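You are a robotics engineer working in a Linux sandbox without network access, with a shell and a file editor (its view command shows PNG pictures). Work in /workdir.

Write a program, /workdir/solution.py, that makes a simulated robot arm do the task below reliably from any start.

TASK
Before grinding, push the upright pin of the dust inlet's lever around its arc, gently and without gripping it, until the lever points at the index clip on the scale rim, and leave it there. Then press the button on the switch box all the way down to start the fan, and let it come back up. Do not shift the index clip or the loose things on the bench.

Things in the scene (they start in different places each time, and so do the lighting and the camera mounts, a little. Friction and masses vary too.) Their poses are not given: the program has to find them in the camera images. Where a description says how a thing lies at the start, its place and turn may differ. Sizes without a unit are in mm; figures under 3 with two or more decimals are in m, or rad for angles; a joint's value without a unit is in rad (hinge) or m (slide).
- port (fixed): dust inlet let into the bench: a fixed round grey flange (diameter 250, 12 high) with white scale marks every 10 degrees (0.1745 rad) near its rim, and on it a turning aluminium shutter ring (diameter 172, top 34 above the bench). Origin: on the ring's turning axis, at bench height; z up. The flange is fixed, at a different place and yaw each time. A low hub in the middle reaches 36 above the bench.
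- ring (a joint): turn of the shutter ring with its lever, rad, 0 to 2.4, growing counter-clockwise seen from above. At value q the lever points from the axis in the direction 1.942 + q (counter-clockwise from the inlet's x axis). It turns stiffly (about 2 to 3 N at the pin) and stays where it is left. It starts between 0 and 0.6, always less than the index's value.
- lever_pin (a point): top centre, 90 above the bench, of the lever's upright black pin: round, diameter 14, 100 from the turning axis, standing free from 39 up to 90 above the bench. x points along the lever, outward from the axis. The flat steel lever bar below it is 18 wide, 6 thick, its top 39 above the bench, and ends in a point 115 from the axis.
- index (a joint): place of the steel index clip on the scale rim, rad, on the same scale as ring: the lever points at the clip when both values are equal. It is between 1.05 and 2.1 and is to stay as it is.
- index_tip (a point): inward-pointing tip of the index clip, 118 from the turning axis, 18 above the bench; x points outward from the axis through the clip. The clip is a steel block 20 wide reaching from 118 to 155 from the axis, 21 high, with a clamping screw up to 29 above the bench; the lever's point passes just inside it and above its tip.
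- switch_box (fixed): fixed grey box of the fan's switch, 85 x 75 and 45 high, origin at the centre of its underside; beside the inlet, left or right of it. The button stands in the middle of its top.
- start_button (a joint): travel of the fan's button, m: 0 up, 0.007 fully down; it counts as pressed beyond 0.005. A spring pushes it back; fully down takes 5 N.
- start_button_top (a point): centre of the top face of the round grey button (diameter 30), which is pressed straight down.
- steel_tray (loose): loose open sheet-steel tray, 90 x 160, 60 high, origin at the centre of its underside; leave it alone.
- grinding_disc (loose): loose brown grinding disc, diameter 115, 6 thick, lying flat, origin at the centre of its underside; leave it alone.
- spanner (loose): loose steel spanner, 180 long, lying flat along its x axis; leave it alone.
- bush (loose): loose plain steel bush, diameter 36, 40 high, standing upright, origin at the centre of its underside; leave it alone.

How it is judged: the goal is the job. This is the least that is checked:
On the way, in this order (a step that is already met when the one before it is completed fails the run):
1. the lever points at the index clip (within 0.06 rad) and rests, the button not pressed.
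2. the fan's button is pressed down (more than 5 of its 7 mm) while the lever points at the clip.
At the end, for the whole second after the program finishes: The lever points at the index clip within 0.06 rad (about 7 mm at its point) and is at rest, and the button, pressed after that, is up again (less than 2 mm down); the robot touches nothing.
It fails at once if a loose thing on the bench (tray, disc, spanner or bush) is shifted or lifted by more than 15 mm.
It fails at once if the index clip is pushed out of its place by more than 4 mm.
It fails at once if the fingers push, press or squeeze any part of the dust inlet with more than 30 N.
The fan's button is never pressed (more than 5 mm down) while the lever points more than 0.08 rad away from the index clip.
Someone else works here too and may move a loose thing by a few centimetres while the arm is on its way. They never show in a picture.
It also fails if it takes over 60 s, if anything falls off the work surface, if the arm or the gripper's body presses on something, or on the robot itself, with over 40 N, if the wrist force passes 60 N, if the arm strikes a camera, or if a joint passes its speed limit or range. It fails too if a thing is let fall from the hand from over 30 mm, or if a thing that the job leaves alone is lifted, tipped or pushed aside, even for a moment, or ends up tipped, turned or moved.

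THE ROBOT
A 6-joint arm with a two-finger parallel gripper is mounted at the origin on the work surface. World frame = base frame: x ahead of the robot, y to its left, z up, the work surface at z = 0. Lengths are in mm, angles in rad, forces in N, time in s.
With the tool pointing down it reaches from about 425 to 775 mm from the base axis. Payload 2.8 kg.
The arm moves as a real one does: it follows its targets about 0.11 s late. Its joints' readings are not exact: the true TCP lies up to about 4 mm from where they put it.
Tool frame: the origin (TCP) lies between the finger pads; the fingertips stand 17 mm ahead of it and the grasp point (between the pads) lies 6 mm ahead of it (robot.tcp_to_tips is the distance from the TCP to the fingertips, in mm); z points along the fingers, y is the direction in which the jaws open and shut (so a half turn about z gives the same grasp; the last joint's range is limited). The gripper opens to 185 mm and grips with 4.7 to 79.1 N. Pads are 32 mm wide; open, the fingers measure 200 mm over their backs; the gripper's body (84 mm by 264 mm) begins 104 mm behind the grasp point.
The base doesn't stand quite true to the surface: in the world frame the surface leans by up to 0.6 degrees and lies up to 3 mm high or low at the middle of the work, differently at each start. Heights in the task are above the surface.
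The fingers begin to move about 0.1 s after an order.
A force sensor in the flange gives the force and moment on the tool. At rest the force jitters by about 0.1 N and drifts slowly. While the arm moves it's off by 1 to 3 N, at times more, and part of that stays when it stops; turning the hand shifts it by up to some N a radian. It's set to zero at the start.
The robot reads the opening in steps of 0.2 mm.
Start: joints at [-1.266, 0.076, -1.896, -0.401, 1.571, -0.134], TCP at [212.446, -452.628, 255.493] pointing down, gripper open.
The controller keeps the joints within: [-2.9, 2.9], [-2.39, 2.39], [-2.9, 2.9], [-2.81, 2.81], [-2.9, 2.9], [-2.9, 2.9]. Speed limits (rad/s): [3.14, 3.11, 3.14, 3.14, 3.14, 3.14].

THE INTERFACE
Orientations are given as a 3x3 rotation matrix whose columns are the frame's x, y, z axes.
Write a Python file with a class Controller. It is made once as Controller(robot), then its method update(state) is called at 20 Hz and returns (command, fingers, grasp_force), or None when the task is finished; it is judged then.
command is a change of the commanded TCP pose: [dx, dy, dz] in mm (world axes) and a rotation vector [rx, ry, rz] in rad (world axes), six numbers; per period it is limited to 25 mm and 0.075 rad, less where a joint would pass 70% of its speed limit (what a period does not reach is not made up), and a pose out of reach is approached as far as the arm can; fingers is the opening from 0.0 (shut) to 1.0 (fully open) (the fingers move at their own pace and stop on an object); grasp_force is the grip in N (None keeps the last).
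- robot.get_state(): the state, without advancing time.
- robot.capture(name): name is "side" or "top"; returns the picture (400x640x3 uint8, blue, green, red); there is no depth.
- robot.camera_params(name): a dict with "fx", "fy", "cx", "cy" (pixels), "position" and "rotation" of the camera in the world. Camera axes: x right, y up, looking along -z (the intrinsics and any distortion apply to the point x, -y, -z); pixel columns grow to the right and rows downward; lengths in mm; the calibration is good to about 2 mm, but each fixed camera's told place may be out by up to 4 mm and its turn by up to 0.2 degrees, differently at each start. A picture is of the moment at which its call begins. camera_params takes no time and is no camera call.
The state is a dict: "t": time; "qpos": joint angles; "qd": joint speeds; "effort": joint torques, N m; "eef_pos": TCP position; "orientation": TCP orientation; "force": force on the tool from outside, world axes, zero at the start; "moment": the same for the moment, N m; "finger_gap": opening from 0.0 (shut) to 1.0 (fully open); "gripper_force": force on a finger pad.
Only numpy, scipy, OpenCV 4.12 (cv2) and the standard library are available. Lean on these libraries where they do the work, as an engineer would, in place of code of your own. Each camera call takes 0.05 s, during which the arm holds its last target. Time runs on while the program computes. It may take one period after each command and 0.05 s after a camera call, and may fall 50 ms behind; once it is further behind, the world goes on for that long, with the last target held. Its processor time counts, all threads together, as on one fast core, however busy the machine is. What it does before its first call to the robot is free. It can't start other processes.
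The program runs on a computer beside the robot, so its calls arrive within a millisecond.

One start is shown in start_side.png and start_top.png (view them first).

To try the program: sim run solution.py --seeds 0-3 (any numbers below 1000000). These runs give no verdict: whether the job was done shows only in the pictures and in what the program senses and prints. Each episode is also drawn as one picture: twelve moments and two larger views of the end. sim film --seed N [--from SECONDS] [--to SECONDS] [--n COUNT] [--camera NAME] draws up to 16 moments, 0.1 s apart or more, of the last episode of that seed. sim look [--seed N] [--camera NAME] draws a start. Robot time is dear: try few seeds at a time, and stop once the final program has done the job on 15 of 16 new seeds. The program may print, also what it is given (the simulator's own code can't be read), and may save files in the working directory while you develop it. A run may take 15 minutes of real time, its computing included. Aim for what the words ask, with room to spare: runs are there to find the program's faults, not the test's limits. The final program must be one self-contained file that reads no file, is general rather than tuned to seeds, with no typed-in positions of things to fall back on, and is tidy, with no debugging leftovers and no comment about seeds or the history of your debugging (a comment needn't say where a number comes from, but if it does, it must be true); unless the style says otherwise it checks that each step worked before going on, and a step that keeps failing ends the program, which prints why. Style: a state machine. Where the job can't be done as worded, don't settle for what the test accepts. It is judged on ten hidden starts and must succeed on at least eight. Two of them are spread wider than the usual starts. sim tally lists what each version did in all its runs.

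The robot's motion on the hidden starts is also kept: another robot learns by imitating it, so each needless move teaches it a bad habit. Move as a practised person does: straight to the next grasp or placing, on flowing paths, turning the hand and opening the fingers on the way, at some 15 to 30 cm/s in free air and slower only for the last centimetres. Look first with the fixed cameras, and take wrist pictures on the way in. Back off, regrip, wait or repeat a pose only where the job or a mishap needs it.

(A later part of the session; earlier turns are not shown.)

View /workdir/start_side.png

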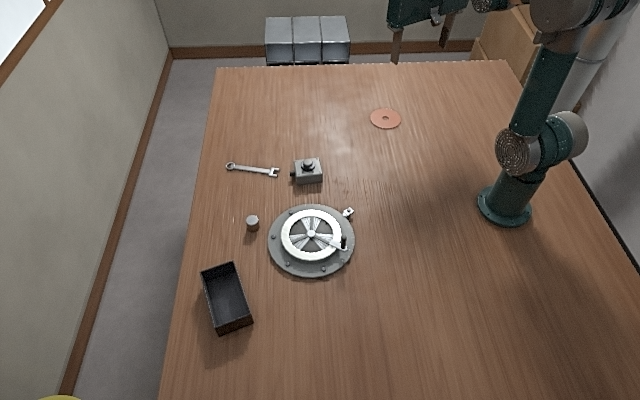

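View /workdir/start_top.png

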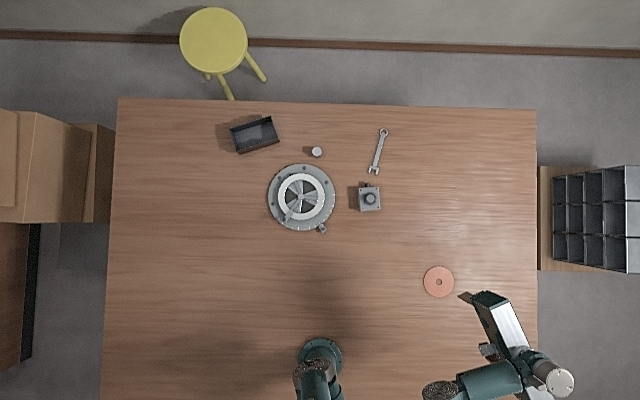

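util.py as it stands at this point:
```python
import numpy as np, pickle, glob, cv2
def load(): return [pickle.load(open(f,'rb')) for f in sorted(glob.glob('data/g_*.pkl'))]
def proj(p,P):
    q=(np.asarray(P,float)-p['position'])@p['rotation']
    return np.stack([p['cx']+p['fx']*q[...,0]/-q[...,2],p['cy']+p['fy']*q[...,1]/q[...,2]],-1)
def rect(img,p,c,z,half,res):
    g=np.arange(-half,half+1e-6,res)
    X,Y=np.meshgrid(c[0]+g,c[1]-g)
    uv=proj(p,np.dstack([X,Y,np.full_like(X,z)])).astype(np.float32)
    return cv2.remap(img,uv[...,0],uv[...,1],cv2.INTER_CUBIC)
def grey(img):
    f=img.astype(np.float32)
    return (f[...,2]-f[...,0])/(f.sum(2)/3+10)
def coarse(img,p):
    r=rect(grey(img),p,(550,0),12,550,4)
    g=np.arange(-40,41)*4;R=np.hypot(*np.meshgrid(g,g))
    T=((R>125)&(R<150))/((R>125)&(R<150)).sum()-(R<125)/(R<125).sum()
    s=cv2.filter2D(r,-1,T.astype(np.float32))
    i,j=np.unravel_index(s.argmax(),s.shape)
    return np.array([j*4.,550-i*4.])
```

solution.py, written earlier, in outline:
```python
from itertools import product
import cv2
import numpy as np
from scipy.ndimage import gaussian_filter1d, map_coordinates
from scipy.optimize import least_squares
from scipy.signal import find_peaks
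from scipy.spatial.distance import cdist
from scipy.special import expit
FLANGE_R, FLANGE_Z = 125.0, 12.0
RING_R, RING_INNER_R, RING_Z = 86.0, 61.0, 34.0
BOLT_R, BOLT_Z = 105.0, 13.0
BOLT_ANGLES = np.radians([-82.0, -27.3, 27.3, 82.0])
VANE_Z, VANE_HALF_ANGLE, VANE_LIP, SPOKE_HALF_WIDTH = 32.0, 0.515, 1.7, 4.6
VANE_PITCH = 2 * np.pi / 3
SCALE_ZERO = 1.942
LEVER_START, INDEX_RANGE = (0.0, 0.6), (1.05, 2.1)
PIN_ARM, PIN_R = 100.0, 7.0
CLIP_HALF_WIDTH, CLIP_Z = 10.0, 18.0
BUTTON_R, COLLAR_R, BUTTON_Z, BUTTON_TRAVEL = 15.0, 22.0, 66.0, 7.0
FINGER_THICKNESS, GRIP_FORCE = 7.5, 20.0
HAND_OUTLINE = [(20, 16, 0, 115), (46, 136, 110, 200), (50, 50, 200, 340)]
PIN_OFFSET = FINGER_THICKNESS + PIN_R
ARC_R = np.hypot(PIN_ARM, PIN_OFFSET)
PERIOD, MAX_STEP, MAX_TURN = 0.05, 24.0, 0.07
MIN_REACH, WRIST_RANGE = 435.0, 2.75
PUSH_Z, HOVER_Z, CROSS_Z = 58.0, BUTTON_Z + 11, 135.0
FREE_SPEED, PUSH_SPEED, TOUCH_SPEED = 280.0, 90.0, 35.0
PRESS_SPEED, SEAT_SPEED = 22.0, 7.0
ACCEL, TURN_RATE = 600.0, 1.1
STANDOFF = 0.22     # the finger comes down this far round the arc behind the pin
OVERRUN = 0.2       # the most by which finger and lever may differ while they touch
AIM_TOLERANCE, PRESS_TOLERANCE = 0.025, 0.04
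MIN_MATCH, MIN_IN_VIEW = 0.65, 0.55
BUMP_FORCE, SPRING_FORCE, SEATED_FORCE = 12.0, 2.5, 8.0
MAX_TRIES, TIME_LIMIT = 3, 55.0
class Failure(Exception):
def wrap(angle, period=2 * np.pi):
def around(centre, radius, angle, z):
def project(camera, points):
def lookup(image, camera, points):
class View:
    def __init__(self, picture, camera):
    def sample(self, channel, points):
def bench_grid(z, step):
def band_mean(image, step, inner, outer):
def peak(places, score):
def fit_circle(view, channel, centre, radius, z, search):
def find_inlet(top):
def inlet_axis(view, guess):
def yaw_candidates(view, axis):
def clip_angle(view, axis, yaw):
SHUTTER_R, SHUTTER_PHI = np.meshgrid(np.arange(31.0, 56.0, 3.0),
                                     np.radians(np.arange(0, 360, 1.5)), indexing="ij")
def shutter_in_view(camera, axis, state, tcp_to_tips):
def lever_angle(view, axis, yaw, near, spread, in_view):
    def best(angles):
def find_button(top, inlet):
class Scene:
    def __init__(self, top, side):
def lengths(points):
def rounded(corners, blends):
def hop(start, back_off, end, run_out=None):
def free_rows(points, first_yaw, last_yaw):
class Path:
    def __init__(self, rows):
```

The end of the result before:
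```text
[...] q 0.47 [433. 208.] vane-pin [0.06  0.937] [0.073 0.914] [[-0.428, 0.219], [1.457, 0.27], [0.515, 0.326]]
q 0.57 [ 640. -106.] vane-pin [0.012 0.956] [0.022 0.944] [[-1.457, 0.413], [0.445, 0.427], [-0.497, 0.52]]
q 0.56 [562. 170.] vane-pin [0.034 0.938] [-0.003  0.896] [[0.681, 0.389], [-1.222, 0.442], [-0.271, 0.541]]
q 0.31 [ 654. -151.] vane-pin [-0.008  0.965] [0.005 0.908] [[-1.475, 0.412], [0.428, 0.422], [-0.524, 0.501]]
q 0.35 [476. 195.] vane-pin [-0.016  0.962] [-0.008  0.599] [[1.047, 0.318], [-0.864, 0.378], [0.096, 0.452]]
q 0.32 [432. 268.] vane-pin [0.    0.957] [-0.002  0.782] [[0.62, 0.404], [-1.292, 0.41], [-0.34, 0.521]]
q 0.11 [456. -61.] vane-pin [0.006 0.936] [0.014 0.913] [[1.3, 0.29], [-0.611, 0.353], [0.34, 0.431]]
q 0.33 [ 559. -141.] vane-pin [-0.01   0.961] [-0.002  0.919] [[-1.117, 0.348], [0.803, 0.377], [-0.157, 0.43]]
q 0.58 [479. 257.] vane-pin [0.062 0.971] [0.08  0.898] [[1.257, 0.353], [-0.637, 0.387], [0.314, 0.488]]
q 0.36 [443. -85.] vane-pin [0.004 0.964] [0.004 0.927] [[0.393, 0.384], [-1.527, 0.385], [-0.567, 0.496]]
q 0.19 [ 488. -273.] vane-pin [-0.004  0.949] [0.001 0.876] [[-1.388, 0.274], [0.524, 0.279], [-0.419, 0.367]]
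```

```bash
cd /workdir; cat > mkdev.sh <<'X'
cp solution.py dev.py; cat >> dev.py <<'E'

import pickle,time
_la=lever_angle; CALLS=[]
def lever_angle(view,axis,yaw,near,spread,in_view):
    r=_la(view,axis,yaw,near,spread,in_view); CALLS.append((view.camera['fx']<350,in_view.mean(),*r)); return r
_C=Controller
class Controller(_C):
    def __init__(s,r):
        s.log=[];s.pics=[];super().__init__(r)
    def view(s,n):
        im=s.robot.capture(n);s.pics.append((n,s.state,im));return View(im,s.cameras[n])
    def see_lever(s,near):
        CALLS.clear();ok=super().see_lever(near)
        print('t%.2f finger%+.3f'%(s.state['t'],s.finger_angle()-s.scene.clip),*['| %s vis%.2f lever%+.3f m%.2f'%('top' if c[0] else 'side',c[1],c[2]-s.scene.clip,c[3]) for c in CALLS])
        return ok
    def update(s,st):
        o=super().update(st)
        fr=s.machine.gi_frame
        s.log.append(dict(st,pose=s.pose,name=fr.f_locals['current'].__name__ if fr else '',bump=np.linalg.norm(st['force']-s.usual_force)))
        if o is None:
            s.view('top');s.view('side')
            L=s.log;P=[l for l in L if l['name']=='press']
            print('axis',s.scene.axis.round(),'button',s.scene.button.round(),'maxbump %.1f'%max(l['bump'] for l in L if l['name'] in('approach','push')),'minr %.0f'%min(np.hypot(*l['pose'][:2]) for l in L),'q6 %.2f'%max(abs(l['qpos'][5]) for l in L))
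            if P:
                z=np.array([l['eef_pos'][2]-17 for l in P]);f=np.array([l['force'][2] for l in P]);f-=np.median(f[:5]);h=z-z[-1]
                print('stop z %.1f spring %.1f'%(z[-1],f[(h>1)&(h<4)].mean()))
            pickle.dump(dict(log=L,pics=s.pics,sc=s.scene.__dict__,cams=s.cameras),open('data/r_%d.pkl'%time.time_ns(),'wb'))
        return o
E
X
cat > fin.py <<'E'
import sys
from util import *
from solution import *
fs=sorted(glob.glob('data/r_*'))[-int(sys.argv[1]):];T=[]
for f in fs:
    d=pickle.load(open(f,'rb'));sc=d['sc'];row=[]
    for n,st,im in d['pics'][-2:]:
        a=sc['clip'];u=np.array([np.cos(a),np.sin(a),0]);t=np.array([-u[1],u[0],0])
        r=np.arange(20,165,.4)[:,None,None]
        P=np.r_[sc['axes'][n],0]+r*u+np.arange(-40,40.1,.4)[None,:,None]*t+np.where(r<118,39,21)*np.array([0,0,1])
        o=np.dstack([lookup(im[...,k],d['cams'][n],P) for k in range(3)]);o[::6,100]=(0,0,255);o[240:246,83]=o[240:246,117]=(0,255,0);row.append(o)
    o=np.hstack(row);cv2.putText(o,str(sc['axis'].round()),(3,14),0,.5,(0,255,255));T.append(o)
while len(T)%4:T.append(0*T[0])
cv2.imwrite('f.png',np.vstack([np.hstack(T[i:i+4]) for i in range(0,len(T),4)]))
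E
sh mkdev.sh; sim run dev.py --seeds 5-6;  sim run dev.py --seeds 9-10; python3 fin.py 4
```

View /workdir/f.png

```text
seed 5: ran (10.75 s)
  peaks (forces smoothed over 0.04 s; joint_speed as a share of its limit): {'wrist_N': 20.05, 'joint_speed': 0.33}
  printed:
    t3.70 finger-0.337
    t3.95 finger-0.156 | side vis0.62 lever-0.128 m0.87
    t4.35 finger-0.042 | side vis0.76 lever-0.050 m0.83
    Trying again: the lever stopped short of the clip
    t4.80 finger+0.022 | side vis0.89 lever+0.013 m0.79
    t7.35 finger-1.178 | top vis1.00 lever-0.005 m0.94
    Done: the lever points at the clip and the button was pressed and let go.
    axis [ 594. -230.] button [562. 170.] maxbump 2.9 minr 478 q6 0.68
    stop z 59.7 spring 4.2
seed 6: ran (11.85 s)
  peaks (forces smoothed over 0.04 s; joint_speed as a share of its limit): {'wrist_N': 24.16, 'joint_speed': 0.36}
  printed:
    t5.00 finger-0.486 | top vis1.00 lever-0.481 m0.96
    t5.15 finger-0.378 | top vis1.00 lever-0.362 m0.96
    t5.40 finger-0.172 | top vis1.00 lever-0.159 m0.95
    t5.90 finger-0.023 | top vis1.00 lever-0.017 m0.95
    t8.70 finger+2.079 | top vis1.00 lever-0.005 m0.95
    Done: the lever points at the clip and the button was pressed and let go.
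    axis [493. 241.] button [ 559. -141.] maxbump 4.5 minr 435 q6 1.66
    stop z 61.7 spring 2.9
seed 5 drawn, picture: /workdir/pics/film_15_5.png
seed 6 drawn, picture: /workdir/pics/film_15_6.png
2 run
seed 9: ran (11.55 s)
  peaks (forces smoothed over 0.04 s; joint_speed as a share of its limit): {'wrist_N': 18.15, 'joint_speed': 0.38}
  printed:
    t3.80 finger-0.717 | top vis0.92 lever-0.734 m0.91
    t4.25 finger-0.315 | top vis1.00 lever-0.327 m0.93
    t4.50 finger-0.148 | top vis1.00 lever-0.135 m0.95
    t4.90 finger-0.027 | top vis1.00 lever+0.000 m0.95
    t7.95 finger-2.037 | top vis1.00 lever+0.003 m0.95
    Done: the lever points at the clip and the button was pressed and let go.
    axis [ 630. -195.] button [479. 257.] maxbump 3.9 minr 475 q6 1.47
    stop z 58.5 spring 3.9
seed 10: ran (12.85 s)
  peaks (forces smoothed over 0.04 s; joint_speed as a share of its limit): {'wrist_N': 22.41, 'joint_speed': 0.35}
  printed:
    t5.20 finger-0.663 | top vis1.00 lever-0.682 m0.96
    t5.60 finger-0.320 | top vis1.00 lever-0.330 m0.95
    t5.85 finger-0.156 | top vis1.00 lever-0.174 m0.95
    t6.35 finger-0.003 | top vis0.99 lever-0.017 m0.94
    t9.45 finger+1.671 | top vis1.00 lever+0.000 m0.95
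    Done: the lever points at the clip and the button was pressed and let go.
    axis [649. 203.] button [ 488. -273.] maxbump 3.5 minr 438 q6 1.89
    stop z 60.3 spring 4.0
seed 9 drawn, picture: /workdir/pics/film_17_9.png
seed 10 drawn, picture: /workdir/pics/film_17_10.png
2 run
```

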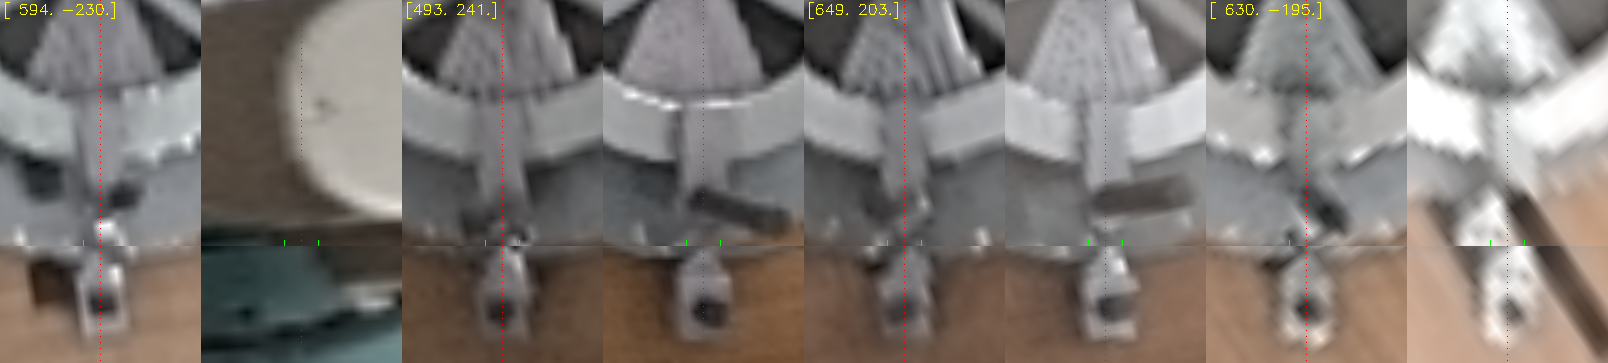

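```bash
cd /workdir; cat > t8.py <<'E'
from util import *
import solution as S
from solution import *
items=[]
for d in load():
    V={n:View(d[n][0],d[n+'_p']) for n in('top','side')};s=Scene(V['top'],V['side'])
    for n in V: items.append((n,V[n],s.axes[n],s.yaw,s.lever))
for f in glob.glob('data/r_*'):
    d=pickle.load(open(f,'rb'));sc=d['sc'];V={n:View(im,d['cams'][n]) for n,_,im in d['pics'][-2:]}
    a=lever_angle(V['top'],sc['axes']['top'],sc['yaw'],sc['clip'],.3,SHUTTER_R>0)[0]
    for n in V:
        if lever_angle(V[n],sc['axes'][n],sc['yaw'],sc['clip'],.3,SHUTTER_R>0)[1]>.6: items.append((n,V[n],sc['axes'][n],sc['yaw'],a))
for z in (26,28,30,32,34):
    S.VANE_Z=z;out=[]
    for n in('top','side'):
      for hid in (0,.25,.42):
        e=np.array([lever_angle(v,ax,y,a,.3,abs(wrap(SHUTTER_PHI-2.8))>=hid*np.pi)[0]-a for m,v,ax,y,a in items if m==n])
        out.append('%s %.2f: %+.3f±%.3f'%(n,hid,e.mean(),e.std()))
    print(z,*out)
E
python3 t8.py; cat > lg.py <<'E'
import sys
from util import *
d=pickle.load(open(sorted(glob.glob('data/r_*'))[int(sys.argv[1])],'rb'));sc=d['sc'];L=d['log']
for a,b in zip(L,L[1:]):
    if b['t']<float(sys.argv[2]):continue
    p=b['eef_pos']-[0,0,17];q=p[:2]-sc['axis'];c=b['pose'][:2]-sc['axis']
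    print('%.2f %-12s v%4.0f ang %.3f cmd %.3f r %.1f z %.1f cz %.1f'%(b['t'],b['name'],np.linalg.norm(b['eef_pos']-a['eef_pos'])/(b['t']-a['t']),np.arctan2(q[1],q[0])%6.283-sc['clip']%6.283+.144,np.arctan2(c[1],c[0])%6.283-sc['clip']%6.283+.144,np.hypot(*q),p[2],b['pose'][2]),b['force'].round(1))
E
python3 lg.py 1 3.0
```

```text
26 top 0.00: -0.000±0.002 top 0.25: -0.004±0.007 top 0.42: -0.005±0.010 side 0.00: -0.002±0.014 side 0.25: -0.027±0.021 side 0.42: -0.032±0.026
28 top 0.00: -0.000±0.001 top 0.25: -0.004±0.005 top 0.42: -0.006±0.007 side 0.00: -0.000±0.013 side 0.25: -0.013±0.017 side 0.42: -0.015±0.021
30 top 0.00: -0.000±0.001 top 0.25: -0.005±0.004 top 0.42: -0.006±0.005 side 0.00: +0.001±0.012 side 0.25: -0.001±0.015 side 0.42: +0.000±0.017
32 top 0.00: -0.000±0.000 top 0.25: -0.005±0.006 top 0.42: -0.007±0.006 side 0.00: +0.002±0.013 side 0.25: +0.012±0.015 side 0.42: +0.016±0.016
34 top 0.00: -0.000±0.000 top 0.25: -0.005±0.009 top 0.42: -0.007±0.008 side 0.00: +0.005±0.015 side 0.25: +0.026±0.016 side 0.42: +0.033±0.017
3.00 approach     v 279 ang 1.776 cmd 1.282 r 56.5 z 154.5 cz 146.5 [-0.6 -0.4 -0.5]
3.05 approach     v 278 ang 1.709 cmd 0.147 r 43.1 z 152.6 cz 143.7 [0.  0.5 0.9]
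3.10 approach     v 278 ang 1.584 cmd -0.624 r 30.1 z 150.5 cz 140.5 [0.1 1.2 0.9]
3.15 approach     v 279 ang 1.285 cmd -0.843 r 18.3 z 148.1 cz 136.8 [-0.3  2.   1.2]
3.20 approach     v 279 ang 0.446 cmd -0.935 r 11.9 z 145.4 cz 132.5 [0.6 1.3 1.8]
3.25 approach     v 279 ang -0.424 cmd -0.984 r 17.8 z 142.3 cz 127.5 [-0.9  0.1  1. ]
3.30 approach     v 279 ang -0.737 cmd -1.013 r 29.2 z 138.7 cz 121.7 [-0.5 -0.5  0.5]
3.35 approach     v 278 ang -0.868 cmd -1.031 r 41.7 z 134.6 cz 115.6 [0.3 1.2 1.6]
3.40 approach     v 275 ang -0.936 cmd -1.042 r 54.2 z 129.9 cz 109.1 [-0.9  1.2  1.4]
3.45 approach     v 263 ang -0.975 cmd -1.049 r 65.9 z 124.4 cz 102.6 [-0.3  1.1  2. ]
3.50 approach     v 241 ang -0.999 cmd -1.054 r 76.2 z 118.4 cz 96.0 [0.5 1.  0.3]
3.55 approach     v 214 ang -1.013 cmd -1.056 r 84.7 z 111.9 cz 89.3 [-0.2 -0.3 -0.7]
3.60 approach     v 187 ang -1.022 cmd -1.057 r 91.2 z 105.3 cz 82.0 [-0.3  0.7  0.7]
3.65 approach     v 163 ang -1.027 cmd -1.057 r 95.8 z 98.6 cz 74.7 [-1.6  0.2 -0.6]
3.70 approach     v 139 ang -1.040 cmd -1.054 r 99.1 z 92.6 cz 68.7 [-1.5  1.  -0.6]
3.75 approach     v 123 ang -1.059 cmd -1.042 r 101.1 z 87.1 cz 63.8 [-0.1 -0.2  0.6]
3.80 approach     v 126 ang -1.066 cmd -1.020 r 101.9 z 80.9 cz 60.4 [0.3 1.  0.5]
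3.85 approach     v 127 ang -1.061 cmd -0.988 r 101.9 z 74.6 cz 58.5 [-0.2  0.8 -1.2]
3.90 approach     v 114 ang -1.046 cmd -0.960 r 101.6 z 69.1 cz 58.0 [ 0.5  0.8 -0.6]
3.95 approach     v  94 ang -1.024 cmd -0.943 r 101.3 z 65.0 cz 58.0 [ 1.   0.5 -1.4]
4.00 push         v  77 ang -0.996 cmd -0.925 r 101.2 z 62.4 cz 58.0 [-0.4  0.2 -0.1]
4.05 push         v  68 ang -0.968 cmd -0.908 r 101.0 z 60.5 cz 58.0 [-0.2  0.   0.2]
4.10 push         v  62 ang -0.943 cmd -0.891 r 100.9 z 58.8 cz 58.0 [-0.4 -0.4 -0.6]
4.15 push         v  45 ang -0.922 cmd -0.873 r 100.8 z 57.9 cz 58.0 [ 0.3 -0.  -0.9]
4.20 push         v  33 ang -0.906 cmd -0.856 r 100.8 z 57.8 cz 58.0 [ 0.7  0.5 -0.1]
4.25 push         v  31 ang -0.890 cmd -0.839 r 100.8 z 58.0 cz 58.0 [0.2 0.6 0. ]
4.30 push         v  33 ang -0.874 cmd -0.822 r 100.8 z 58.2 cz 58.0 [-0.6  0.7  0.6]
4.35 push         v  34 ang -0.857 cmd -0.804 r 100.7 z 58.3 cz 58.0 [-0.4  1.3  0.3]
4.40 push         v  32 ang -0.841 cmd -0.787 r 100.7 z 58.4 cz 58.0 [ 1.5  2.  -1.1]
4.45 push         v  33 ang -0.825 cmd -0.768 r 100.7 z 58.4 cz 58.0 [ 1.9  2.9 -2.7]
4.50 push         v  35 ang -0.808 cmd -0.745 r 100.8 z 58.4 cz 58.0 [ 1.7  1.4 -1.8]
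4.55 push         v  35 ang -0.790 cmd -0.718 r 100.8 z 58.5 cz 58.0 [ 0.6  2.4 -1.4]
4.60 push         v  39 ang -0.771 cmd -0.686 r 100.8 z 58.5 cz 58.0 [ 0.6  1.6 -1.3]
4.65 push         v  45 ang -0.749 cmd -0.647 r 100.8 z 58.5 cz 58.0 [ 0.7  2.7 -1.4]
4.70 push         v  53 ang -0.723 cmd -0.603 r 100.8 z 58.5 cz 58.0 [ 0.3  2.9 -1.3]
4.75 push         v  63 ang -0.691 cmd -0.559 r 100.9 z 58.5 cz 58.0 [ 0.4  2.5 -1.2]
4.80 push         v  75 ang -0.654 cmd -0.514 r 101.0 z 58.6 cz 58.0 [ 2.3  1.9 -1.6]
4.85 push         v  82 ang -0.614 cmd -0.470 r 101.3 z 58.7 cz 58.0 [ 1.9  1.3 -0.6]
4.90 push         v  86 ang -0.572 cmd -0.425 r 101.9 z 58.8 cz 58.0 [ 1.7  1.9 -1.1]
4.95 push         v  88 ang -0.529 cmd -0.381 r 102.5 z 59.0 cz 58.0 [ 0.8  1.8 -0.2]
5.00 push         v  89 ang -0.486 cmd -0.311 r 102.8 z 59.1 cz 58.0 [ 1.3  1.9 -0.1]
5.10 push         v  79 ang -0.409 cmd -0.247 r 103.2 z 59.0 cz 58.0 [ 0.7  0.8 -0.2]
5.15 push         v  65 ang -0.378 cmd -0.177 r 103.1 z 59.2 cz 58.0 [-0.7  4.7 -2.6]
5.25 push         v  92 ang -0.288 cmd -0.144 r 103.3 z 59.0 cz 58.0 [-2.   1.9  0.7]
5.30 push         v  78 ang -0.251 cmd -0.121 r 103.2 z 59.1 cz 58.0 [-3.8  4.5 -1.2]
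5.35 push         v  87 ang -0.208 cmd -0.101 r 103.3 z 59.0 cz 58.0 [-4.   3.1  1.1]
5.40 push         v  75 ang -0.172 cmd -0.066 r 103.3 z 59.0 cz 58.0 [-3.6  2.   1.7]
5.50 push         v  47 ang -0.127 cmd -0.049 r 103.3 z 59.1 cz 58.0 [-4.3  2.7  2.4]
5.55 push         v  32 ang -0.111 cmd -0.032 r 103.3 z 59.1 cz 58.0 [-6.3  3.2  2.8]
5.60 push         v  39 ang -0.092 cmd -0.018 r 103.4 z 59.0 cz 58.0 [-6.3  3.2  2.5]
5.65 push         v  40 ang -0.073 cmd -0.013 r 103.4 z 59.0 cz 58.0 [-6.1  3.4  2.7]
5.70 push         v  35 ang -0.056 cmd -0.013 r 103.4 z 59.0 cz 58.0 [-7.   3.5  2.5]
5.75 check_lever  v  27 ang -0.043 cmd -0.013 r 103.4 z 59.0 cz 58.0 [-7.5  3.3  2.7]
5.80 check_lever  v  20 ang -0.033 cmd -0.013 r 103.2 z 58.9 cz 58.0 [-7.7  2.5  1.6]
5.85 check_lever  v  14 ang -0.027 cmd -0.013 r 103.0 z 58.8 cz 58.0 [-7.4  2.3  1.3]
5.90 go_to_button v  11 ang -0.023 cmd -0.018 r 102.6 z 58.7 cz 58.6 [-7.1  3.1  0.4]
6.00 go_to_button v   9 ang -0.017 cmd -0.033 r 102.0 z 58.6 cz 60.4 [-7.1  3.1 -0.1]
6.05 go_to_button v   5 ang -0.016 cmd -0.054 r 101.8 z 58.7 cz 63.5 [-6.7  2.8 -1.7]
6.10 go_to_button v  10 ang -0.016 cmd -0.071 r 101.7 z 59.2 cz 68.0 [-3.6  2.2 -1.2]
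6.15 go_to_button v  17 ang -0.011 cmd -0.080 r 102.2 z 59.8 cz 73.8 [-4.9  2.4 -2.8]
6.20 go_to_button v  44 ang -0.015 cmd -0.081 r 102.2 z 61.9 cz 80.7 [-6.  -0.3 -0.9]
6.25 go_to_button v  89 ang -0.027 cmd -0.081 r 101.8 z 66.2 cz 89.0 [-5.6  0.4  0.4]
6.30 go_to_button v 115 ang -0.037 cmd -0.081 r 101.4 z 71.8 cz 97.2 [-5.4  0.1 -0.9]
6.35 go_to_button v 136 ang -0.042 cmd -0.079 r 101.3 z 78.6 cz 103.8 [-5.8  0.4 -0.5]
6.40 go_to_button v 156 ang -0.045 cmd -0.067 r 101.1 z 86.4 cz 109.0 [-6.8 -0.1 -0.7]
6.45 go_to_button v 165 ang -0.049 cmd -0.043 r 100.7 z 94.6 cz 113.7 [-5.9 -0.7 -0.1]
6.50 go_to_button v 151 ang -0.053 cmd -0.004 r 100.4 z 102.2 cz 118.1 [-5.7  0.2  0.2]
6.55 go_to_button v 124 ang -0.049 cmd 0.054 r 99.8 z 108.3 cz 122.1 [-6.3  0.1  0.9]
6.60 go_to_button v 112 ang -0.029 cmd 0.137 r 98.3 z 113.3 cz 125.7 [-5.8  0.1 -0.1]
6.65 go_to_button v 123 ang 0.008 cmd 0.249 r 95.6 z 117.6 cz 128.6 [-7.1  0.8 -0.7]
6.70 go_to_button v 150 ang 0.063 cmd 0.395 r 91.8 z 121.5 cz 131.0 [-5.9  1.5 -0.7]
6.75 go_to_button v 181 ang 0.140 cmd 0.574 r 87.1 z 125.0 cz 132.7 [-6.2  1.9 -0.6]
6.80 go_to_button v 215 ang 0.243 cmd 0.765 r 81.7 z 128.4 cz 133.9 [-5.5  1.1  1. ]
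6.85 go_to_button v 247 ang 0.377 cmd 0.951 r 76.3 z 131.6 cz 134.6 [-6.2  1.2  1.1]
6.90 go_to_button v 270 ang 0.545 cmd 1.121 r 72.1 z 134.6 cz 134.9 [-5.9 -1.2  0.5]
6.95 go_to_button v 280 ang 0.738 cmd 1.268 r 70.3 z 136.8 cz 135.0 [-5.5  0.7  2.2]
7.00 go_to_button v 282 ang 0.934 cmd 1.392 r 72.1 z 137.9 cz 135.0 [-6.8 -0.4  1.1]
7.05 go_to_button v 282 ang 1.114 cmd 1.495 r 76.8 z 138.2 cz 135.0 [-6.3  0.8  1.2]
7.10 go_to_button v 282 ang 1.267 cmd 1.580 r 83.7 z 138.2 cz 135.0 [-6.5  0.5  0.8]
7.15 go_to_button v 282 ang 1.395 cmd 1.650 r 92.2 z 138.1 cz 135.0 [-5.2 -0.7  0.5]
7.20 go_to_button v 280 ang 1.496 cmd 1.709 r 102.2 z 137.9 cz 135.0 [-4.6 -0.3 -0.6]
7.25 go_to_button v 277 ang 1.574 cmd 1.758 r 113.2 z 137.7 cz 135.0 [-5.8  0.  -0.7]
7.30 go_to_button v 276 ang 1.638 cmd 1.800 r 124.7 z 137.4 cz 135.0 [-5.9  0.3  2. ]
7.35 go_to_button v 277 ang 1.696 cmd 1.836 r 136.4 z 137.4 cz 135.0 [-6.5  0.   1. ]
7.40 go_to_button v 279 ang 1.747 cmd 1.867 r 148.3 z 137.5 cz 135.0 [-5.   0.9  1.4]
7.45 go_to_button v 280 ang 1.790 cmd 1.894 r 160.6 z 137.6 cz 135.0 [-6.1  0.2  0.7]
7.50 go_to_button v 280 ang 1.828 cmd 1.918 r 173.1 z 137.6 cz 135.0 [-5.7 -0.9 -1.1]
7.55 go_to_button v 279 ang 1.860 cmd 1.939 r 185.9 z 137.6 cz 135.0 [-6.2 -0.8 -0.6]
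7.60 go_to_button v 279 ang 1.887 cmd 1.958 r 198.8 z 137.6 cz 135.0 [-6.2 -0.8 -0.5]
7.65 go_to_button v 279 ang 1.912 cmd 1.975 r 211.8 z 137.6 cz 135.0 [-5.4  0.3 -0.7]
7.70 go_to_button v 279 ang 1.933 cmd 1.990 r 225.0 z 137.6 cz 135.0 [-5.   0.7  1.4]
7.75 go_to_button v 279 ang 1.952 cmd 2.003 r 238.2 z 137.6 cz 135.0 [-5.1 -0.7  0.1]
7.80 go_to_button v 279 ang 1.970 cmd 2.016 r 251.5 z 137.6 cz 135.0 [-5.9 -0.3  0.4]
7.85 go_to_button v 280 ang 1.985 cmd 2.027 r 264.9 z 137.7 cz 134.9 [-5.8 -0.1  1. ]
7.90 go_to_button v 279 ang 1.999 cmd 2.037 r 278.4 z 137.7 cz 134.3 [-5.7 -0.9  0.9]
7.95 go_to_button v 279 ang 2.012 cmd 2.045 r 291.9 z 137.7 cz 133.2 [-5.6 -0.9  0.2]
8.00 go_to_button v 275 ang 2.023 cmd 2.052 r 305.2 z 137.6 cz 131.5 [-4.8 -1.1 -0.5]
8.05 go_to_button v 266 ang 2.034 cmd 2.059 r 318.0 z 137.2 cz 129.1 [-5.2 -0.9 -0.3]
8.10 go_to_button v 252 ang 2.043 cmd 2.064 r 330.3 z 136.3 cz 125.8 [-6.4 -2.1  0.1]
8.15 go_to_button v 237 ang 2.051 cmd 2.069 r 341.7 z 134.8 cz 121.7 [-6.1 -0.5  1.3]
8.20 go_to_button v 220 ang 2.057 cmd 2.072 r 352.3 z 132.5 cz 117.0 [-5.5 -1.3  1.2]
8.25 go_to_button v 200 ang 2.061 cmd 2.075 r 361.4 z 128.8 cz 111.7 [-4.3 -0.5 -1.5]
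8.30 go_to_button v 183 ang 2.064 cmd 2.076 r 369.4 z 124.4 cz 106.0 [-5.9 -1.6 -1. ]
8.35 go_to_button v 164 ang 2.067 cmd 2.077 r 376.0 z 119.7 cz 99.8 [-5.2 -1.8  1.3]
8.40 go_to_button v 146 ang 2.070 cmd 2.077 r 381.1 z 114.6 cz 93.9 [-5.2 -0.7  0.4]
8.45 go_to_button v 133 ang 2.072 cmd 2.077 r 384.6 z 109.0 cz 88.8 [-6.2 -0.4 -0.4]
8.50 go_to_button v 115 ang 2.076 cmd 2.077 r 387.3 z 104.1 cz 84.4 [-5.7 -0.5 -0.3]
8.55 go_to_button v 101 ang 2.079 cmd 2.077 r 388.9 z 99.6 cz 80.8 [-5.4 -0.9  1.1]
8.60 go_to_button v  99 ang 2.080 cmd 2.077 r 389.4 z 94.7 cz 78.3 [-5.8 -0.2  0.3]
8.65 go_to_button v  95 ang 2.080 cmd 2.077 r 389.4 z 89.9 cz 76.9 [-5.1 -0.   0.6]
8.70 press        v  85 ang 2.079 cmd 2.077 r 389.2 z 85.7 cz 75.8 [-5.2 -0.4  1. ]
8.80 press        v  58 ang 2.077 cmd 2.077 r 388.8 z 80.0 cz 74.7 [-5.8 -0.2 -0.8]
8.85 press        v  23 ang 2.078 cmd 2.077 r 388.8 z 78.9 cz 73.6 [-5.9 -0.5  0.6]
8.90 press        v  16 ang 2.078 cmd 2.077 r 389.0 z 78.1 cz 72.5 [-5.7 -1.   0.7]
8.95 press        v  19 ang 2.079 cmd 2.077 r 389.1 z 77.2 cz 71.4 [-5.7  0.4  0.6]
9.00 press        v  25 ang 2.079 cmd 2.077 r 389.0 z 75.9 cz 70.3 [-5.2  0.4  0.8]
9.05 press        v  28 ang 2.078 cmd 2.077 r 389.0 z 74.5 cz 69.2 [-5.3 -0.5  0.6]
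9.10 press        v  28 ang 2.078 cmd 2.077 r 388.9 z 73.1 cz 68.1 [-5.3 -0.5  0.2]
9.15 press        v  27 ang 2.078 cmd 2.077 r 388.8 z 71.7 cz 67.0 [-5.9 -0.3  0.4]
9.20 press        v  26 ang 2.077 cmd 2.077 r 388.8 z 70.5 cz 65.9 [-5.7 -1.   0.3]
9.25 press        v  24 ang 2.077 cmd 2.077 r 388.8 z 69.2 cz 64.8 [-5.5 -1.   0.3]
9.30 press        v  23 ang 2.077 cmd 2.077 r 388.8 z 68.1 cz 63.7 [-6.  -0.9  2.1]
9.35 press        v  22 ang 2.077 cmd 2.077 r 388.8 z 67.0 cz 62.6 [-6.2 -0.4  1.8]
9.40 press        v  22 ang 2.077 cmd 2.077 r 388.8 z 65.9 cz 61.5 [-6.7 -0.7  2.6]
9.45 press        v  22 ang 2.077 cmd 2.077 r 388.8 z 64.8 cz 60.4 [-7.4 -0.1  3.1]
9.50 press        v  22 ang 2.077 cmd 2.077 r 388.8 z 63.7 cz 60.1 [-7.8 -0.6  3.9]
9.55 press        v  22 ang 2.077 cmd 2.077 r 388.8 z 62.6 cz 59.7 [-8.2  0.5  4.8]
9.60 press        v  19 ang 2.077 cmd 2.077 r 388.7 z 61.7 cz 59.4 [-7.3  0.1  5. ]
9.65 release      v   9 ang 2.077 cmd 2.077 r 388.8 z 61.3 cz 60.2 [-15.2   3.8  16.4]
9.70 release      v   2 ang 2.078 cmd 2.077 r 388.8 z 61.2 cz 62.5 [-18.5   4.6  20.5]
9.75 release      v   0 ang 2.077 cmd 2.077 r 388.8 z 61.2 cz 66.3 [-18.6   4.2  20.5]
9.80 release      v   1 ang 2.077 cmd 2.077 r 388.8 z 61.3 cz 71.6 [-16.7   4.   17.7]
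9.85 release      v  16 ang 2.076 cmd 2.077 r 388.6 z 61.8 cz 77.8 [-0.8 -1.5  4.1]
9.90 release      v  42 ang 2.073 cmd 2.077 r 387.9 z 63.5 cz 83.4 [-2.4 -0.5  2.8]
9.95 release      v  73 ang 2.071 cmd 2.077 r 387.3 z 66.9 cz 88.2 [-4.3 -1.3 -0.2]
10.00 release      v  99 ang 2.070 cmd 2.077 r 387.1 z 71.9 cz 92.2 [-6.   0.1 -1.3]
10.05 release      v 111 ang 2.070 cmd 2.077 r 387.1 z 77.4 cz 95.5 [-5.5  0.1  0.7]
10.10 release      v 107 ang 2.071 cmd 2.077 r 387.3 z 82.8 cz 98.0 [-5.8 -0.1  1.2]
10.15 release      v  94 ang 2.072 cmd 2.077 r 387.5 z 87.5 cz 99.8 [-5.  -0.5  0.8]
10.20 release      v  85 ang 2.073 cmd 2.077 r 387.7 z 91.7 cz 100.8 [-5.3 -0.9  0.3]
10.25 release      v  73 ang 2.074 cmd 2.077 r 388.0 z 95.3 cz 101.0 [-5.3 -0.5  0.4]
10.30 release      v  55 ang 2.075 cmd 2.077 r 388.3 z 98.0 cz 101.0 [-5.3 -0.8  0.5]
10.35 release      v  35 ang 2.076 cmd 2.077 r 388.5 z 99.7 cz 101.0 [-6.2 -0.1 -0. ]
10.40 release      v  16 ang 2.076 cmd 2.077 r 388.5 z 100.5 cz 101.0 [-6.3 -0.6  0.5]
10.45              v   4 ang 2.076 cmd 2.077 r 388.5 z 100.7 cz 101.0 [-6.  -0.4  0. ]
```

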